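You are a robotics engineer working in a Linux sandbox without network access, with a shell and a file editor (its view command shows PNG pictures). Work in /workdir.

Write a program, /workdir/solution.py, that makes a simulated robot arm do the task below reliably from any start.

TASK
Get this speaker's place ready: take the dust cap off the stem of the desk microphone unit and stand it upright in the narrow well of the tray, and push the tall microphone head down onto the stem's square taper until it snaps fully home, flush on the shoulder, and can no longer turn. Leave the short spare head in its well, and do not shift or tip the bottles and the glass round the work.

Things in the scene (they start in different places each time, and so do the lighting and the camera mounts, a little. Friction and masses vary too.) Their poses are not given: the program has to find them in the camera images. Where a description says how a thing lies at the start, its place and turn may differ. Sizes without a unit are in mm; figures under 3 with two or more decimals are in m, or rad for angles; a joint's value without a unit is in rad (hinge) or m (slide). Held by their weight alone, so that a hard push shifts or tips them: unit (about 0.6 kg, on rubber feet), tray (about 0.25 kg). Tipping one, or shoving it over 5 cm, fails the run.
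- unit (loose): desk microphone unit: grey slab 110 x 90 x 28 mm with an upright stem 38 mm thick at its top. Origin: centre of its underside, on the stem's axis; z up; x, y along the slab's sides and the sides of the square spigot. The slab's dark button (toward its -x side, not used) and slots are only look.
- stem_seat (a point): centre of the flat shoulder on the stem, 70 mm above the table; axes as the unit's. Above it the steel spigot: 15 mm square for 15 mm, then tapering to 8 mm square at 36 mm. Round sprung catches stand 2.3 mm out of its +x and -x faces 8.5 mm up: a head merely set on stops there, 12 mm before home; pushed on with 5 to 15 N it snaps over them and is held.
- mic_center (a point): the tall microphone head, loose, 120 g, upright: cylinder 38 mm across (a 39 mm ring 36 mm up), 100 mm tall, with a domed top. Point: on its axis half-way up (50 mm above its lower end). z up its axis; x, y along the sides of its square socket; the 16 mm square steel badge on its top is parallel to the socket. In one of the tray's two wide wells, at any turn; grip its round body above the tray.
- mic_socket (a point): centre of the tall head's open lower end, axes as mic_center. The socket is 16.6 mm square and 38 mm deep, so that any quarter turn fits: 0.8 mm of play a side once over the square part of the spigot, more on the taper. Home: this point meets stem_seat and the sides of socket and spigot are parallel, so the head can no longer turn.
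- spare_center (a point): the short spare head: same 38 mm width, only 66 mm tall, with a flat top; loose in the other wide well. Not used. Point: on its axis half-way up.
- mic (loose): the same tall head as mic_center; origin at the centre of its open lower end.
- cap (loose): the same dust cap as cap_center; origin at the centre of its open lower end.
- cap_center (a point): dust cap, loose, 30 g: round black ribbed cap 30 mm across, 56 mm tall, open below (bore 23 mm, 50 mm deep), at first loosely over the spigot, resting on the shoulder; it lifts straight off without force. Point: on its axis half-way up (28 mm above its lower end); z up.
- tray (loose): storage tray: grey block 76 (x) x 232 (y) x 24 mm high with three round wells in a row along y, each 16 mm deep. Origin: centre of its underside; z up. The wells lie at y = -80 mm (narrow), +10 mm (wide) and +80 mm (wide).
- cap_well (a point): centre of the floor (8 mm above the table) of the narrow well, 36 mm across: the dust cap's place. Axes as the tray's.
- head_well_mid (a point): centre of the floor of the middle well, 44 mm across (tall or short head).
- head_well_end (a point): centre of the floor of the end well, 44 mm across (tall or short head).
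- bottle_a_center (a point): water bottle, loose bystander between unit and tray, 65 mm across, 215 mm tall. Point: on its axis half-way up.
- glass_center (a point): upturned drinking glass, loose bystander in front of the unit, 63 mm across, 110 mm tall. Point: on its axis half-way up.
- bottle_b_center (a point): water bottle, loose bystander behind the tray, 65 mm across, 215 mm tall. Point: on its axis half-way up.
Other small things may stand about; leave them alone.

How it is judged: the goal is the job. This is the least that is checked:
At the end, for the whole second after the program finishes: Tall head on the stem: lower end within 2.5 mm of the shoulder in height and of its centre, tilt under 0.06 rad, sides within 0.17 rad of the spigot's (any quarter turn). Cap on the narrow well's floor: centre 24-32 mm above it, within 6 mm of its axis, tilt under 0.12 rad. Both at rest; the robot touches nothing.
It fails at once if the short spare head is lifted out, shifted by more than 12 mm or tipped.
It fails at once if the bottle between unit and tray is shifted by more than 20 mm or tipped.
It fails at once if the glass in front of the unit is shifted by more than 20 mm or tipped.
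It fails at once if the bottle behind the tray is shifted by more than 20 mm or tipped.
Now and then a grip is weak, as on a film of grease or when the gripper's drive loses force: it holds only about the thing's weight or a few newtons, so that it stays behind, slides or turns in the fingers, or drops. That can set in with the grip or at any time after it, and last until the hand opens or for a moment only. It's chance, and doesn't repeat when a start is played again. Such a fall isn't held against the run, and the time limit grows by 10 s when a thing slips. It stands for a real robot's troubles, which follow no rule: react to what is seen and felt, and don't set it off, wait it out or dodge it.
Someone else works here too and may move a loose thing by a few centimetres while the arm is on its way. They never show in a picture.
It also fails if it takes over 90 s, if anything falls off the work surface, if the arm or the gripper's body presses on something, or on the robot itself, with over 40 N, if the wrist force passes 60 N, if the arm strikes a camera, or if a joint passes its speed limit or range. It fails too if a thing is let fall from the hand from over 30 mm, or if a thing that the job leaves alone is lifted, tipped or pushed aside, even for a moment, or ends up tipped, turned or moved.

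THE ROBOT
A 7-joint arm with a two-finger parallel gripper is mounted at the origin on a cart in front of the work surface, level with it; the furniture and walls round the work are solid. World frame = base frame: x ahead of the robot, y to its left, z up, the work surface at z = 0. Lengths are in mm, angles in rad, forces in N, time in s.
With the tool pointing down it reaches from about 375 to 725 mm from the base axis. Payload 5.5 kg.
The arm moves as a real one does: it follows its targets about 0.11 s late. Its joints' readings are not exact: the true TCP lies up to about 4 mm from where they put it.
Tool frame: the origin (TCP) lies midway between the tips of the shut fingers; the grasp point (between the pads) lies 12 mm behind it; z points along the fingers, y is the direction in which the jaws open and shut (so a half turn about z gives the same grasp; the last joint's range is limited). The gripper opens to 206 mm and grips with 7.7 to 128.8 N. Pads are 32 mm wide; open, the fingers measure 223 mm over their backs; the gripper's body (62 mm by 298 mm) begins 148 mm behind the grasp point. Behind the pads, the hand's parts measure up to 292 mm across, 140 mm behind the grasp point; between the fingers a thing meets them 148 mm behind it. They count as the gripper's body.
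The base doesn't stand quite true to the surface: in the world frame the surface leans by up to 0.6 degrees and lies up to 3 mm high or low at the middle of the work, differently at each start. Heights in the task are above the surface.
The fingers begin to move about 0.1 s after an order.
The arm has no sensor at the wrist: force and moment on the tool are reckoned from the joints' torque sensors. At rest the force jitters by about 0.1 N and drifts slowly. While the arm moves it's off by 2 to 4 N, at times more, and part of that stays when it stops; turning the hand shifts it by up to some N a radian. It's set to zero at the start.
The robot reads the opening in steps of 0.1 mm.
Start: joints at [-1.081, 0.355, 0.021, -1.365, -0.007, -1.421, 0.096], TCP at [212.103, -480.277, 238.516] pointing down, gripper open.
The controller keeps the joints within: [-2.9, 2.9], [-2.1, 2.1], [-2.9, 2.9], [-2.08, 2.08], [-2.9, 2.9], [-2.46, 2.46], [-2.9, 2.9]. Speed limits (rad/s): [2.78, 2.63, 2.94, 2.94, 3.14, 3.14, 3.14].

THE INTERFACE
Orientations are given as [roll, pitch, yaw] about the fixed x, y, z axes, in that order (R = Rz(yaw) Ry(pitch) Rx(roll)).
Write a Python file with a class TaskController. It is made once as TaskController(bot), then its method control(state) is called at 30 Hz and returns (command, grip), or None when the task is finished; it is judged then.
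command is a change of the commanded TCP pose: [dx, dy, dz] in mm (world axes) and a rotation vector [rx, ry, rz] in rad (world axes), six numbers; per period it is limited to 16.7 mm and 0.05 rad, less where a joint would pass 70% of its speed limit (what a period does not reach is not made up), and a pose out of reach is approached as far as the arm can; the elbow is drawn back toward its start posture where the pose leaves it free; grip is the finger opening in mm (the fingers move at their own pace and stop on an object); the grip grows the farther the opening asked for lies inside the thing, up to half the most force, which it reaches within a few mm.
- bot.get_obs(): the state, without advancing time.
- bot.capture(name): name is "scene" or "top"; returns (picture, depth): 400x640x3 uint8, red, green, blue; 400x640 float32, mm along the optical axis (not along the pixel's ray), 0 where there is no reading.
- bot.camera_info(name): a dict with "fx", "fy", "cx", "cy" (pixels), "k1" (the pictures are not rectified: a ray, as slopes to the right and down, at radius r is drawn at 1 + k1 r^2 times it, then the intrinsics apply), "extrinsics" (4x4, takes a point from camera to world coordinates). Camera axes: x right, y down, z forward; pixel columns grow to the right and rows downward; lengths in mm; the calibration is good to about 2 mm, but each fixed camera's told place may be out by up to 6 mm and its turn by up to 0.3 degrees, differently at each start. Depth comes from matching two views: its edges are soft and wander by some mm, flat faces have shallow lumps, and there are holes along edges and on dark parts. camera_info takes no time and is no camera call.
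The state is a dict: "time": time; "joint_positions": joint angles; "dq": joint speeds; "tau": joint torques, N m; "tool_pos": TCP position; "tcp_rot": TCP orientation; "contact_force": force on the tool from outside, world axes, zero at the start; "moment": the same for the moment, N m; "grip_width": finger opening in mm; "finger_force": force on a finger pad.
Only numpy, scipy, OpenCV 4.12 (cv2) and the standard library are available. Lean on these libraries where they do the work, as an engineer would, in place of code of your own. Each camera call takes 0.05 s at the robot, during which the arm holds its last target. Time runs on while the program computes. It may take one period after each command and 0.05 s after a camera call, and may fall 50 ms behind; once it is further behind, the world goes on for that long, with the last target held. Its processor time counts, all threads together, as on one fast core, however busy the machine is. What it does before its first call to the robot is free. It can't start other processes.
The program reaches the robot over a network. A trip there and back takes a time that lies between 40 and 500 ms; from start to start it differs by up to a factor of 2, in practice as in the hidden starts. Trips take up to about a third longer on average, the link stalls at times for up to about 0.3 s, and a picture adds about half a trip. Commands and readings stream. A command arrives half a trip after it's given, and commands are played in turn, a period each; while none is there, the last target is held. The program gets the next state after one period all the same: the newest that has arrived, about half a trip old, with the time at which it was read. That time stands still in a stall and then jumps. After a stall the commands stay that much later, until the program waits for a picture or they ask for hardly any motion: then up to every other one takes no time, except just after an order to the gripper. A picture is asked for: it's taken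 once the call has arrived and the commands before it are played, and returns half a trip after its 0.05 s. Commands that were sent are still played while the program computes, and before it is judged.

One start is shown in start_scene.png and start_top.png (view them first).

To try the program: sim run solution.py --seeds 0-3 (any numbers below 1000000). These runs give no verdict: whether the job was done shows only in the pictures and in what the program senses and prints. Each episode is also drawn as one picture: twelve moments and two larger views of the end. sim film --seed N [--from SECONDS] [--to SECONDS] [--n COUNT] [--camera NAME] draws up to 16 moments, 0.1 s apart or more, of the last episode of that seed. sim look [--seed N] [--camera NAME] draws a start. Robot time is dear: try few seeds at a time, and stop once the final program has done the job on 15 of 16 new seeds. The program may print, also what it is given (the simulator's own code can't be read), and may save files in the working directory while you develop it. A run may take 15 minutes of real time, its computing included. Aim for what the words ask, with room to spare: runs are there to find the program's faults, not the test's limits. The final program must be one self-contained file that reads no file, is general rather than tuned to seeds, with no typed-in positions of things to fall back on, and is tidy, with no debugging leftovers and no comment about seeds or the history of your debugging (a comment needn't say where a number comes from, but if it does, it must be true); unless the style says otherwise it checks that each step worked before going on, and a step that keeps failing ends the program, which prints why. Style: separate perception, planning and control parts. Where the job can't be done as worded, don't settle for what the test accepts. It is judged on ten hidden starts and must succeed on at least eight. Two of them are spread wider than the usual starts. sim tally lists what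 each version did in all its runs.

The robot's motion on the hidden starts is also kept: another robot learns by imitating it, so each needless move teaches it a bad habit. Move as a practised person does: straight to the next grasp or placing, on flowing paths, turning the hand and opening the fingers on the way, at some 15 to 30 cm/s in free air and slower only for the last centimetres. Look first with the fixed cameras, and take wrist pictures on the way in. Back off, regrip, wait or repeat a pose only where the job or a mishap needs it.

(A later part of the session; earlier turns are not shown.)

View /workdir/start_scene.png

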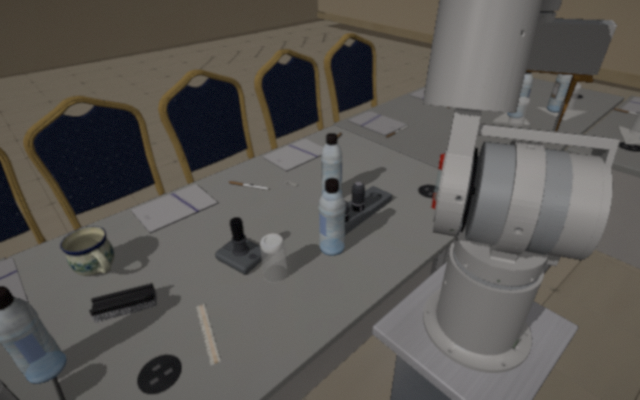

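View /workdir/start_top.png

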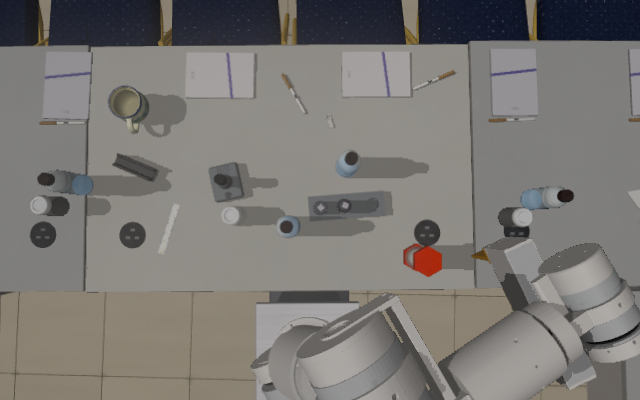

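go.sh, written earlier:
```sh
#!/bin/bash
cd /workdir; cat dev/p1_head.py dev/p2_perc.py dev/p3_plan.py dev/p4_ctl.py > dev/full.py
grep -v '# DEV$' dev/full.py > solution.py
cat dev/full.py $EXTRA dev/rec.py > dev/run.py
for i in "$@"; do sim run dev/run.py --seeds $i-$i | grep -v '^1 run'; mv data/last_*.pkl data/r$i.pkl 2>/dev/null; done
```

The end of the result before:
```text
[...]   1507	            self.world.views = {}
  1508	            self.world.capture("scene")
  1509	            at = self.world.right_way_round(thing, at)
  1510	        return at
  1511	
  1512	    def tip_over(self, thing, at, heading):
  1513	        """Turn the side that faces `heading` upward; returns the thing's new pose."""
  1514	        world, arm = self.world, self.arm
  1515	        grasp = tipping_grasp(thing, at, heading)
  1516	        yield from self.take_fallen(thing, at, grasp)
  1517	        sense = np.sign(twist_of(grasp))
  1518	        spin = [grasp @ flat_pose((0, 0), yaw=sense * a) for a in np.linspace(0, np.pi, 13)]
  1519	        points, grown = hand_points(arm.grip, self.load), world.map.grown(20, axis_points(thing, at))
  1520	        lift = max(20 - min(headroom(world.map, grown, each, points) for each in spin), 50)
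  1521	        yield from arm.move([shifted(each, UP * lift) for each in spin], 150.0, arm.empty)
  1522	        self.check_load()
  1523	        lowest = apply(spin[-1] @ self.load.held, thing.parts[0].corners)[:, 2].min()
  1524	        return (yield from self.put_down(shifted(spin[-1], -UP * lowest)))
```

```bash
cd /workdir && cat dev/go.sh && wc -l dev/p*.py && cat dev/p1_head.py dev/p2_perc.py | head -520
```

```bash
cd /workdir && cat dev/p1_head.py dev/p2_perc.py | tail -n +521
```

```bash
cd /workdir && cat dev/p3_plan.py
```

```bash
cd /workdir && head -c 29000 dev/p4_ctl.py
```

```bash
cd /workdir && tail -c +29001 dev/p4_ctl.py
```

```text
#!/bin/bash
cd /workdir; cat dev/p1_head.py dev/p2_perc.py dev/p3_plan.py dev/p4_ctl.py > dev/full.py
grep -v '# DEV$' dev/full.py > solution.py
cat dev/full.py $EXTRA dev/rec.py > dev/run.py
for i in "$@"; do sim run dev/run.py --seeds $i-$i | grep -v '^1 run'; mv data/last_*.pkl data/r$i.pkl 2>/dev/null; done
   66 dev/p1_head.py
  722 dev/p2_perc.py
  237 dev/p3_plan.py
  522 dev/p4_ctl.py
    6 dev/pl.py
   14 dev/probe.py
    6 dev/probe2.py
 1573 total
"""Move the dust cap to the tray and snap the tall microphone head onto its stem.

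Three parts: perception (where things are), planning (grasps and paths), control
(motion and the order of the job).  All of them work in the table frame: z = 0 on the
work surface, x and y as the top camera sees them.  Lengths in mm, angles in rad.
"""
from collections import deque, namedtuple

import cv2
import numpy as np
from scipy import ndimage, optimize
from scipy.spatial.transform import Rotation, Slerp

cv2.setNumThreads(1)

DT = 1 / 30
UP = np.array([0.0, 0.0, 1.0])

# The parts, from the task's description.
SEAT_Z, SPIGOT_LENGTH = 70.0, 36.0
WELL_FLOOR_Z, TRAY_TOP_Z = 8.0, 24.0
CAP_WELL, HEAD_WELLS = (0.0, -80.0), ((0.0, 10.0), (0.0, 80.0))
BADGE_SIDE = 16.0
RING_Z = 40.0  # middle of the head's ring as it shows in the scene picture

# The hand, in the tool frame.
BODY_HALF, BODY_Z = (31.0, 149.0), (-277.0, -165.0)
PAD_HALF, FINGER_THICKNESS = 16.0, 9.0


def pose(xyz=(0, 0, 0), rotvec=(0, 0, 0)):
    matrix = np.eye(4)
    matrix[:3, :3] = Rotation.from_rotvec(rotvec).as_matrix()
    matrix[:3, 3] = xyz
    return matrix


def flat_pose(xy, z=0.0, yaw=0.0):
    return pose((xy[0], xy[1], z), (0, 0, yaw))


def apply(matrix, points):
    return np.asarray(points) @ matrix[:3, :3].T + matrix[:3, 3]


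def shifted(matrix, offset):
    return pose(offset) @ matrix


def yaw_of(matrix):
    return np.arctan2(matrix[1, 0], matrix[0, 0])


def wrap(angle, period=2 * np.pi):
    return (angle + period / 2) % period - period / 2


def gap(a, b):
    """Distance between two poses along the table."""
    return np.linalg.norm(a[:2, 3] - b[:2, 3])


class Failure(Exception):
    """The job cannot go on."""


# ----------------------------------------------------------------------------------
# Perception
# ----------------------------------------------------------------------------------

LIGHT = (280 * (np.arange(256) / 255) ** 1.7).astype("f4")  # undoes most of the gamma


class Camera:
    """Lens model and pose (camera to table frame) of one fixed camera."""

    def __init__(self, info, depth_tolerance):
        self.focal = np.array([info["fx"], info["fy"]])
        self.centre = np.array([info["cx"], info["cy"]])
        self.k1 = info["k1"]
        self.pose = np.array(info["extrinsics"], float)
        self.depth_tolerance = depth_tolerance
        self.bias = doubt(0.4)  # error that no number of pixels averages out
        drawn = ((np.dstack(np.mgrid[:400, :640][::-1]) - self.centre) / self.focal).astype("f4")
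        drawn_r2 = drawn[..., 0] ** 2 + drawn[..., 1] ** 2
        scale = 1.0
        for _ in range(3):
            scale = 1 / (1 + np.float32(self.k1) * drawn_r2 * scale * scale)
        self.rays = np.dstack([drawn * scale[..., None], np.ones_like(scale)])

    def project(self, points):
        """Pixels and depths of table-frame points."""
        local = (points - self.pose[:3, 3]) @ self.pose[:3, :3]
        slope = local[..., :2] / local[..., 2:]
        slope = slope * (1 + self.k1 * (slope ** 2).sum(-1, keepdims=True))
        return slope * self.focal + self.centre, local[..., 2]


def sample(image, pixels, interpolation=cv2.INTER_NEAREST):
    """Image values at an array of pixels; zero outside the image."""
    if not pixels.size:
        return np.zeros(pixels.shape[:-1] + image.shape[2:], "f4")
    grid = pixels.astype("f4").reshape(len(pixels), -1, 2)
    values = cv2.remap(image, grid, None, interpolation)
    return values.reshape(pixels.shape[:-1] + image.shape[2:])


class View:
    """One picture with its depth."""

    def __init__(self, camera, picture, depth):
        self.camera, self.depth = camera, depth
        self.colour = cv2.LUT(picture, LIGHT)
        self.nearest = cv2.erode(np.where(depth > 0, depth, np.float32(1e4)), np.ones((5, 5)))
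        self.local = camera.rays * depth[..., None]

    def cloud(self):
        return cv2.transform(self.local, self.camera.pose[:3])

    def points_at(self, pixels):
        """Table-frame points read at the pixels, and which of them are valid."""
        local = sample(self.local, pixels)
        return apply(self.camera.pose, local), local[..., 2] > 0

    def occupancy(self, points, tolerance):
        """+1 where a surface is seen at a point, -1 where the view passes through, else 0."""
        pixels, depth = self.camera.project(points)
        seen = sample(self.depth, pixels)
        beyond = np.where(seen > 0, seen - depth, -np.inf)
        return (abs(beyond) < tolerance).astype("f4") - (beyond >= tolerance)


def surface_pose(view):
    """Pose of the work surface in the frame that the view's camera is given in."""
    points = view.cloud()[::3, ::3][view.depth[::3, ::3] > 0].astype(float)
    reach = np.hypot(points[:, 0], points[:, 1])
    points = points[(points[:, 0] > 250) & (reach < 800) & (abs(points[:, 2]) < 20)]
    design = np.c_[points[:, :2], np.ones(len(points))]
    inlier = np.ones(len(points), bool)
    for _ in range(5):
        plane = np.linalg.lstsq(design[inlier], points[inlier, 2], rcond=None)[0]
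        error = points[:, 2] - design @ plane
        inlier = abs(error) < 2.5 * error[inlier].std()
    return pose((0, 0, plane[2]), (plane[1], -plane[0], 0))


NOTHING = np.empty((0, 3))
# A convex piece of a model with samples of its faces.  Where a shadow line doubles its
# outline, `lean` says which edge is the true one: +1 the inner, -1 the outer.
Part = namedtuple("Part", "corners points normals lean", defaults=(NOTHING, NOTHING, 0))


def block(half_x, half_y, z0, z1, inset=8.0):
    centre, half = np.array([0, 0, (z0 + z1) / 2]), np.array([half_x, half_y, (z1 - z0) / 2])
    corners = centre + half * (np.indices((2, 2, 2)).reshape(3, -1).T * 2 - 1)
    points, normals = [], []
    for normal in np.r_[np.eye(3), -np.eye(3)]:
        inner = np.maximum(half - inset, 0) * (normal == 0)
        axes = [np.linspace(-h, h, int(h / 4) + 1) for h in inner]
        face = np.stack(np.meshgrid(*axes), -1).reshape(-1, 3) + centre + normal * half
        points.append(face)
        normals.append(np.tile(normal, (len(face), 1)))
    return Part(corners, np.vstack(points), np.vstack(normals))


def rounded(part, radius, bevel):
    """A block with its upright edges rounded and its top edges bevelled."""
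    half, z0, z1 = part.corners[:, :2].max(0), part.corners[:, 2].min(), part.corners[:, 2].max()
    angles = (np.arange(4)[:, None] + np.linspace(0.01, 0.99, 4)).ravel() * np.pi / 2
    radial = np.c_[np.cos(angles), np.sin(angles), 0 * angles]
    hubs = np.sign(radial) * np.r_[half - radius, 0]
    rings = (radius, z0), (radius, z1 - bevel), (radius - bevel, z1)
    return part._replace(corners=np.vstack([hubs + radial * r + UP * z for r, z in rings]))


def round_part(*rings):
    """Body of revolution through (radius, z) rings; its wall spans the first two."""
    angles = np.linspace(0, 2 * np.pi, 24, endpoint=False)
    radial = np.c_[np.cos(angles), np.sin(angles), 0 * angles]
    corners = np.vstack([radial * r + UP * z for r, z in rings])
    (r0, z0), (r1, z1) = rings[:2]
    shares = np.arange(8, z1 - z0 - 6, 8) / (z1 - z0)
    points = [radial[::2] * (r0 + s * (r1 - r0)) + UP * (z0 + s * (z1 - z0)) for s in shares]
    normals = [radial[::2]] * len(shares) + [np.tile(UP, (8, 1))]
    points.append(radial[::3] * 4 + UP * corners[:, 2].max())
    return Part(corners, np.vstack(points), np.vstack(normals))


def outline(part, lean):
    """Only the top outline of a part, without faces."""
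    top = part.corners[part.corners[:, 2] == part.corners[:, 2].max()]
    return Part(top, lean=lean)


def placed(parts, at):
    return [Part(apply(at, p.corners), apply(at, p.points), p.normals @ at[:3, :3].T, p.lean)
            for p in parts]


Thing = namedtuple("Thing", "name diameter length parts")
Slab = namedtuple("Slab", "name half height parts")

CAP = Thing("cap", 30.0, 56.0, [round_part((15, 0), (15, 56))])
HEAD = Thing("head", 38.0, 100.0, [round_part((19, 2), (19, 86), (17, 0), (16, 95), (10, 100))])
UNIT = Slab("unit", (55.0, 45.0), 28.0,
            [rounded(block(55, 45, 4, 28), 8, 4), round_part((22, 28), (19, SEAT_Z))])
_TRAY_BLOCK = block(38, 116, 0, TRAY_TOP_Z)
TRAY = Slab("tray", (38.0, 116.0), TRAY_TOP_Z,
            [outline(_TRAY_BLOCK, 1), _TRAY_BLOCK._replace(corners=NOTHING)]
            + placed([outline(round_part((18, 0), (18, TRAY_TOP_Z)), -1)], flat_pose(CAP_WELL)))
HAND_BODY = [block(*BODY_HALF, *BODY_Z, inset=12)]


def fingers(opening):
    """The outer two thirds of both fingers, which taper to their tips."""
    corners = np.array([(x, opening / 2 + y, z) for x in (-15.5, 15.5)
                        for y, z in ((0, 0), (5.5, 0), (0, -105), (10, -105))])
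    return [Part(corners * (1, side, 1)) for side in (1, -1)]


EDGE_STEP = 0.5  # pixels


def edge_profiles(view, parts, reach):
    """Colour gradients across the visible silhouettes of parts, out to `reach` pixels.

    Returns the silhouette points, the pixels by which each crosses its edge per mm of
    motion, the offsets along the profiles, the gradients there, and the perceived contrast.
    """
    camera, points, normals, leans = view.camera, [], [], []
    for corners, lean in ((part.corners, part.lean) for part in parts if len(part.corners)):
        flat = camera.project(corners)[0]
        hull = cv2.convexHull(flat.astype("f4"), returnPoints=False).ravel()
        hull = np.r_[hull, hull[0]]
        sides = np.diff(flat[hull], axis=0)
        lengths = np.linalg.norm(sides, axis=1)
        along = np.r_[0, np.cumsum(lengths)]
        stations = np.arange(0.7, along[-1], 1.5)
        side = np.searchsorted(along, stations) - 1
        points.append(np.stack([np.interp(stations, along, c) for c in corners[hull].T], -1))
        normals.append(sides[side] @ [[0, -1], [1, 0]] / lengths[side, None])
        leans += [lean] * len(stations)
    points, normals = np.vstack(points), np.vstack(normals)
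    pixels, depth = camera.project(points)
    moved = camera.project(points[:, None] + np.eye(3))[0] - pixels[:, None]
    rates = np.einsum("nij,nj->ni", moved, normals)

    offsets = EDGE_STEP * np.arange(-int(reach / EDGE_STEP) - 2, int(reach / EDGE_STEP) + 3)
    profile = sample(view.colour, pixels[:, None] + offsets[:, None] * normals[:, None],
                     cv2.INTER_LINEAR)
    slope = np.linalg.norm(profile[:, 2:] - profile[:, :-2], axis=-1)
    visible = sample(view.nearest, pixels) > depth - 35
    contrast = visible[:, None] * slope * (100 / (profile[:, 1:-1].mean(-1) + 3)) ** 0.4
    return points, rates, offsets[1:-1], slope, contrast, np.array(leans)


def edge_errors(view, parts, reach):
    """Silhouette points, their rates, pixel distances to the best edges, and validity."""
    points, rates, offsets, slope, contrast, leans = edge_profiles(view, parts, reach)
    left, mid, right = slope[:, :-2], slope[:, 1:-1], slope[:, 2:]
    offsets, contrast = offsets[1:-1], contrast[:, 1:-1]
    peak = (mid > left) & (mid >= right) & (contrast > 6)
    merit = peak * np.sqrt(contrast) * np.exp(-2 * (offsets / reach) ** 2 - leans[:, None] * offsets)
    best = np.arange(len(points)), merit.argmax(1)
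    bend = np.minimum(left[best] - 2 * mid[best] + right[best], -1e-6)
    errors = offsets[best[1]] + EDGE_STEP / 2 * (left[best] - right[best]) / bend
    return points, rates, errors, merit[best] > 0


def face_errors(view, parts, reach):
    """Face points, their normals, distances in mm to the depth readings, and validity."""
    points = np.vstack([part.points for part in parts])
    normals = np.vstack([part.normals for part in parts])
    sight = view.camera.pose[:3, 3] - points
    facing = (sight * normals).sum(1) > 0.35 * np.linalg.norm(sight, axis=1)
    points, normals = points[facing], normals[facing]
    seen, valid = view.points_at(view.camera.project(points)[0])
    valid &= np.linalg.norm(seen - points, axis=1) < reach
    return points, normals, ((seen - points) * normals).sum(1), valid


def best_shift(view, parts, spread):
    """The shift of the parts, on a coarse grid, that the view supports best."""
    counts = np.minimum(spread, 8).astype(int)
    shifts = 2.0 * np.mgrid[tuple(slice(-n, n + 1) for n in counts)].reshape(3, -1).T
    _, rates, offsets, _, contrast, _ = edge_profiles(view, parts, 12)
    used = np.flatnonzero(contrast.any(1))
    used = used[::len(used) // 150 + 1]
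    index = np.rint((shifts @ rates[used].T - offsets[0]) / EDGE_STEP).astype(int)
    support = contrast / (contrast + 30)
    score = support[used, np.clip(index, 0, len(offsets) - 1)].sum(1)
    _, normals, errors, valid = face_errors(view, parts, 30)
    used = np.flatnonzero(valid)
    used = used[::len(used) // 80 + 1]
    score += 0.4 / (1 + ((shifts @ normals[used].T - errors[used]) / 4) ** 2) @ np.ones(len(used))
    return shifts[np.argmax(score - ((shifts / (spread + 1e-3)) ** 2).sum(1) / 2)]


def doubt(xy=0.0, z=0.0, tilt=0.0, yaw=0.0):
    """Covariance of a pose: three shifts and three turns about its origin, in table axes."""
    return np.diag(np.maximum([xy, xy, z, tilt, tilt, yaw], 1e-4) ** 2)


def changed(start, change):
    result = pose(rotvec=change[3:]) @ start
    result[:3, 3] = start[:3, 3] + change[:3]
    return result


def fit_model(view, parts, start, covariance):
    """Kalman update of a model's pose from a view's colour edges and depth.

    Returns the change of the pose and its new covariance.
    """
    total = covariance + view.camera.bias
    prior, spread = np.linalg.inv(total), np.sqrt(np.diag(total)[:3])
    change = np.r_[best_shift(view, placed(parts, start), spread), 0, 0, 0]
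    for reach in (3, 2, 2, 1.5, 1.5):
        at = changed(start, change)
        model = placed(parts, at)
        information, pull = prior.copy(), -prior @ change
        for (points, rates, errors, valid), scale, noise in (
                (edge_errors(view, model, reach), 0.4 * reach, 1.2),
                (face_errors(view, model, 6 * reach), 3 * reach, 7.0)):
            weights = valid / (noise * (1 + (errors / scale) ** 2)) ** 2
            jacobian = np.c_[rates, np.cross(points - at[:3, 3], rates)]
            information += jacobian.T * weights @ jacobian
            pull += jacobian.T @ (weights * errors)
        change = change + np.linalg.solve(information, pull)
    gain = covariance @ prior
    return gain @ change, covariance - gain @ (total - np.linalg.inv(information)) @ gain.T


def search_slab(views, slab, centre, reach, yaws, cell):
    """Best place for a slab's top face in a window, by template matching on depth.

    Returns the pose, the share of the face and its rim that is seen to agree, and the
    lead of that share over every clearly different place.
    """
    pad = int((np.hypot(*slab.half) + 14) / cell)
    xs, ys = (c + cell * np.arange(-int(r / cell) - pad, int(r / cell) + pad + 1)
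              for c, r in zip(centre, reach))
    grid = np.stack(np.meshgrid(xs, ys, [slab.height], indexing="ij"), -1)[:, :, 0]
    evidence = np.clip(sum(view.occupancy(grid, view.camera.depth_tolerance) for view in views), -1, 1)
    dx, dy = cell * np.mgrid[-pad:pad + 1, -pad:pad + 1]
    scores = []
    for yaw in yaws:
        c, s = np.cos(yaw), np.sin(yaw)
        outside = np.maximum(abs(c * dx + s * dy) - slab.half[0],
                             abs(c * dy - s * dx) - slab.half[1])
        template = np.clip(-outside / cell, -1, 1) * (outside < 14)
        template = np.where(outside < -14, 0.3, template)
        template = (template / abs(template).sum()).astype("f4")
        scores.append(cv2.matchTemplate(evidence, template, cv2.TM_CCORR))
    scores, places = np.array(scores), grid[pad:-pad, pad:-pad, :2]
    k, i, j = np.unravel_index(scores.argmax(), scores.shape)
    rivals = scores[:, np.linalg.norm(places - places[i, j], axis=-1) > 12]
    best = scores[k, i, j]
    return flat_pose(places[i, j], yaw=yaws[k]), best, best - rivals.max(initial=0)


def height_at(view, xy, guess):
    """Height of the surface that a view shows round a point."""
    points = np.r_[xy, guess] + 3 * np.mgrid[-2:3, -2:3, :1].reshape(3, -1).T
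    seen, valid = view.points_at(view.camera.project(points)[0])
    return np.median(seen[valid, 2]) if valid.any() else 0.0


def sighting(views, thing, at):
    """Whether an upright thing stands at a pose: near 1 yes, near -1 no, near 0 hidden."""
    votes = []
    for view in views:
        _, points, normals, _ = placed(thing.parts, at)[0]
        sight = view.camera.pose[:3, 3] - points
        facing = (sight * normals).sum(1) > 0.6 * np.linalg.norm(sight, axis=1)
        upper = points[:, 2] > at[2, 3] + thing.length - 36
        votes.append(view.occupancy(points[facing & upper], 12).sum() / max(sum(facing & upper), 1))
    return max(votes, key=abs)


def near_wall(view, thing, at, heights):
    """Points, by height, on the side of an upright thing that faces the camera."""
    sight = view.camera.pose[:3, 3] - at[:3, 3]
    angles = np.arctan2(sight[1], sight[0]) + np.linspace(-0.6, 0.6, 7)
    wall = thing.diameter / 2 * np.c_[np.cos(angles), np.sin(angles), 0 * angles]
    return at[:3, 3] + wall + heights[:, None, None] * UP


def ring_offset(view, at, lowest, highest):
    """How far above `at` a head is, going by its bright ring; None if that does not show."""
    offsets = np.arange(lowest - 7, highest + 8.0)
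    wall = near_wall(view, HEAD, at, RING_Z + offsets)
    grey = sample(view.colour, view.camera.project(wall)[0], cv2.INTER_LINEAR).mean(-1)
    ridge = np.log((grey[7:-7] + 1) / (np.maximum(grey[:-14], grey[14:]) + 1))
    ridge = np.median(ridge, axis=1) * (view.occupancy(wall[7:-7], 18).mean(1) > 0.5)
    print("  ring %.2f" % ridge.max(), offsets[7 + ridge.argmax()])  # DEV
    return offsets[7 + ridge.argmax()] if ridge.max() > 0.15 else None


def end_offset(view, thing, at):
    """How far above `at` a hanging dark thing ends; None if its end does not show."""
    offsets = np.arange(-40, 21.0)
    wall = near_wall(view, thing, at, offsets)
    grey = np.median(sample(view.colour, view.camera.project(wall)[0], cv2.INTER_LINEAR).mean(-1), axis=1)
    there = view.occupancy(wall, 18).mean(1)
    drop = (grey[:-6] - grey[6:]) * (grey[6:] < 0.7 * grey[:-6])
    drop *= (ndimage.maximum_filter1d(there, 15)[6:] > 0.5) & (ndimage.minimum_filter1d(there, 9)[:-6] < -0.5)
    return offsets[drop.argmax()] if drop.max() > 5 else None  # blur shortens it by some 3 mm


def read_badge(view, top):
    """Pose of the bright square on a head whose top is near a point, and its misfit."""
    offsets = np.dstack(np.mgrid[-16:17, -16:17, :1][..., 0])
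    grey = view.colour.mean(2)
    patch = sample(grey, view.camera.project(top + offsets)[0], cv2.INTER_LINEAR)
    contrast = ndimage.uniform_filter(patch, 11) - ndimage.uniform_filter(patch, 25)
    top = top + offsets[np.unravel_index(contrast.argmax(), patch.shape)]

    centre, *ends = view.camera.project(top + np.r_[[[0, 0, 0]], np.eye(3)[:2]])[0]
    pixels = np.round(centre) + np.mgrid[-7:8, -7:8].reshape(2, -1).T
    local = (pixels - centre) @ np.linalg.inv(np.array(ends) - centre)
    near = np.linalg.norm(local, axis=1) < 14.5
    local, values = local[near], np.sqrt(sample(grey, pixels[near]))
    shading = np.c_[np.ones(len(local)), local]

    def misfit(p):
        x, y, yaw, blur = p
        turned = (local - (x, y)) @ flat_pose((0, 0), yaw=yaw)[:2, :2]
        cover = np.prod(0.5 + 0.5 * np.tanh((BADGE_SIDE / 2 - abs(turned)) / blur), axis=1)
        design = np.c_[shading, shading * cover[:, None]]
        return design @ np.linalg.lstsq(design, values, rcond=None)[0] - values

    yaw = min(np.arange(6) * np.pi / 12, key=lambda a: misfit((0, 0, a, 1.6)).std())
    bounds = (-4, -4, yaw - 0.5, 0.8), (4, 4, yaw + 0.5, 3.5)
    fit = optimize.least_squares(misfit, (0, 0, yaw, 1.6), bounds=bounds, xtol=1e-3)
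    return flat_pose(top[:2] + fit.x[:2], top[2], fit.x[2]), fit.fun.std() / values.std()


class HeightMap:
    """Height of whatever stands on each patch of the table."""

    CELL, ORIGIN, SHAPE = 4.0, np.array([0.0, -800.0]), (260, 400)

    def __init__(self):
        self.height = np.zeros(self.SHAPE, "f4")

    def cells(self, points):
        index = np.rint((points[..., :2] - self.ORIGIN) / self.CELL).astype(int)
        index = np.clip(index, 0, np.array(self.SHAPE) - 1)
        return index[..., 0], index[..., 1]

    def centres(self):
        index = np.dstack(np.indices(self.SHAPE))
        return np.dstack([self.ORIGIN + self.CELL * index, np.zeros(self.SHAPE)])

    def update(self, view, hand, overhead):
        """An overhead view replaces what it sees; a slanting one only adds tall things."""
        cloud = view.cloud()
        valid = view.depth > 0
        x, y, z = cv2.split(cv2.transform(cloud, np.linalg.inv(hand.pose)[:3]))
        body = (z < 12 + BODY_Z[1] + 12) & (z > -300) & (abs(x) < 42) & (abs(y) < 160)
        jaws = (z < hand.below + 12) & (z > -300) & (abs(x) < 32) & (abs(y) < hand.opening / 2 + 22)
        robot = (cloud[..., 2] > 250) | (np.hypot(cloud[..., 0], cloud[..., 1]) < 230)
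        valid &= cv2.dilate((valid & (robot | body | jaws)).astype("u1"), np.ones((13, 13))) == 0
        if not overhead:
            smooth = cv2.dilate(view.depth, np.ones((5, 5))) - view.nearest < 30
            valid &= smooth & (cloud[..., 2] > 130)
        points = cloud[valid & (cloud[..., 2] > -30)]
        fresh = np.full(self.SHAPE, -np.inf, "f4")
        np.maximum.at(fresh, self.cells(points), points[:, 2])
        if overhead:
            self.height[ndimage.binary_closing(np.isfinite(fresh))] = 0
        self.height = np.maximum(self.height, fresh)

    def without(self, points):
        """The heights, less what stands round the given points."""
        height = self.height.copy()
        for point in points:
            i, j = self.cells(point)
            cv2.circle(height, (int(j), int(i)), int(28 / self.CELL), 0, -1)
        return height

    def clear(self, points):
        self.height = self.without(points)

    def grown(self, margin, without=()):
        """The heights with everything widened by a margin."""
        height = self.without(without)
        size = 2 * round(margin / self.CELL) + 1
        return cv2.dilate(height, cv2.getStructuringElement(cv2.MORPH_ELLIPSE, (size, size)))


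# The hand as the cameras should see it; `below` is how far its load sticks out of it.
Hand = namedtuple("Hand", "pose opening below")


# Where a thing is: the name of the slab that carries it (or None) and its pose on that.
Spot = namedtuple("Spot", "carrier local")
ON_STEM = Spot("unit", pose(UP * SEAT_Z))
IN_CAP_WELL = Spot("tray", flat_pose(CAP_WELL, WELL_FLOOR_Z))
IN_HEAD_WELLS = [Spot("tray", flat_pose(well, WELL_FLOOR_Z)) for well in HEAD_WELLS]
SLABS = {"tray": TRAY, "unit": UNIT}


class World:
    """What the cameras tell about the table, the things on it and the true hand pose."""

    def __init__(self, bot):
        self.bot = bot
        self.cameras = {"top": Camera(bot.camera_info("top"), 12),
                        "scene": Camera(bot.camera_info("scene"), 8)}
        self.map = HeightMap()
        self.views = {}  # the pictures taken at the present stop
        self.table = np.eye(4)  # table frame in the robot's frame
        self.hand_error, self.hand_doubt = np.zeros(6), doubt(7, 6, 0.004, 0.004)
        self.hand_seen_at = None
        self.slabs, self.spots, self.earlier_scene = {}, {}, {}
        self.head_lean = np.zeros(2)  # how far the top of a head set on the spigot is off its axis
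        self.clutter, self.spare, self.badge_misfit = None, None, np.inf
```

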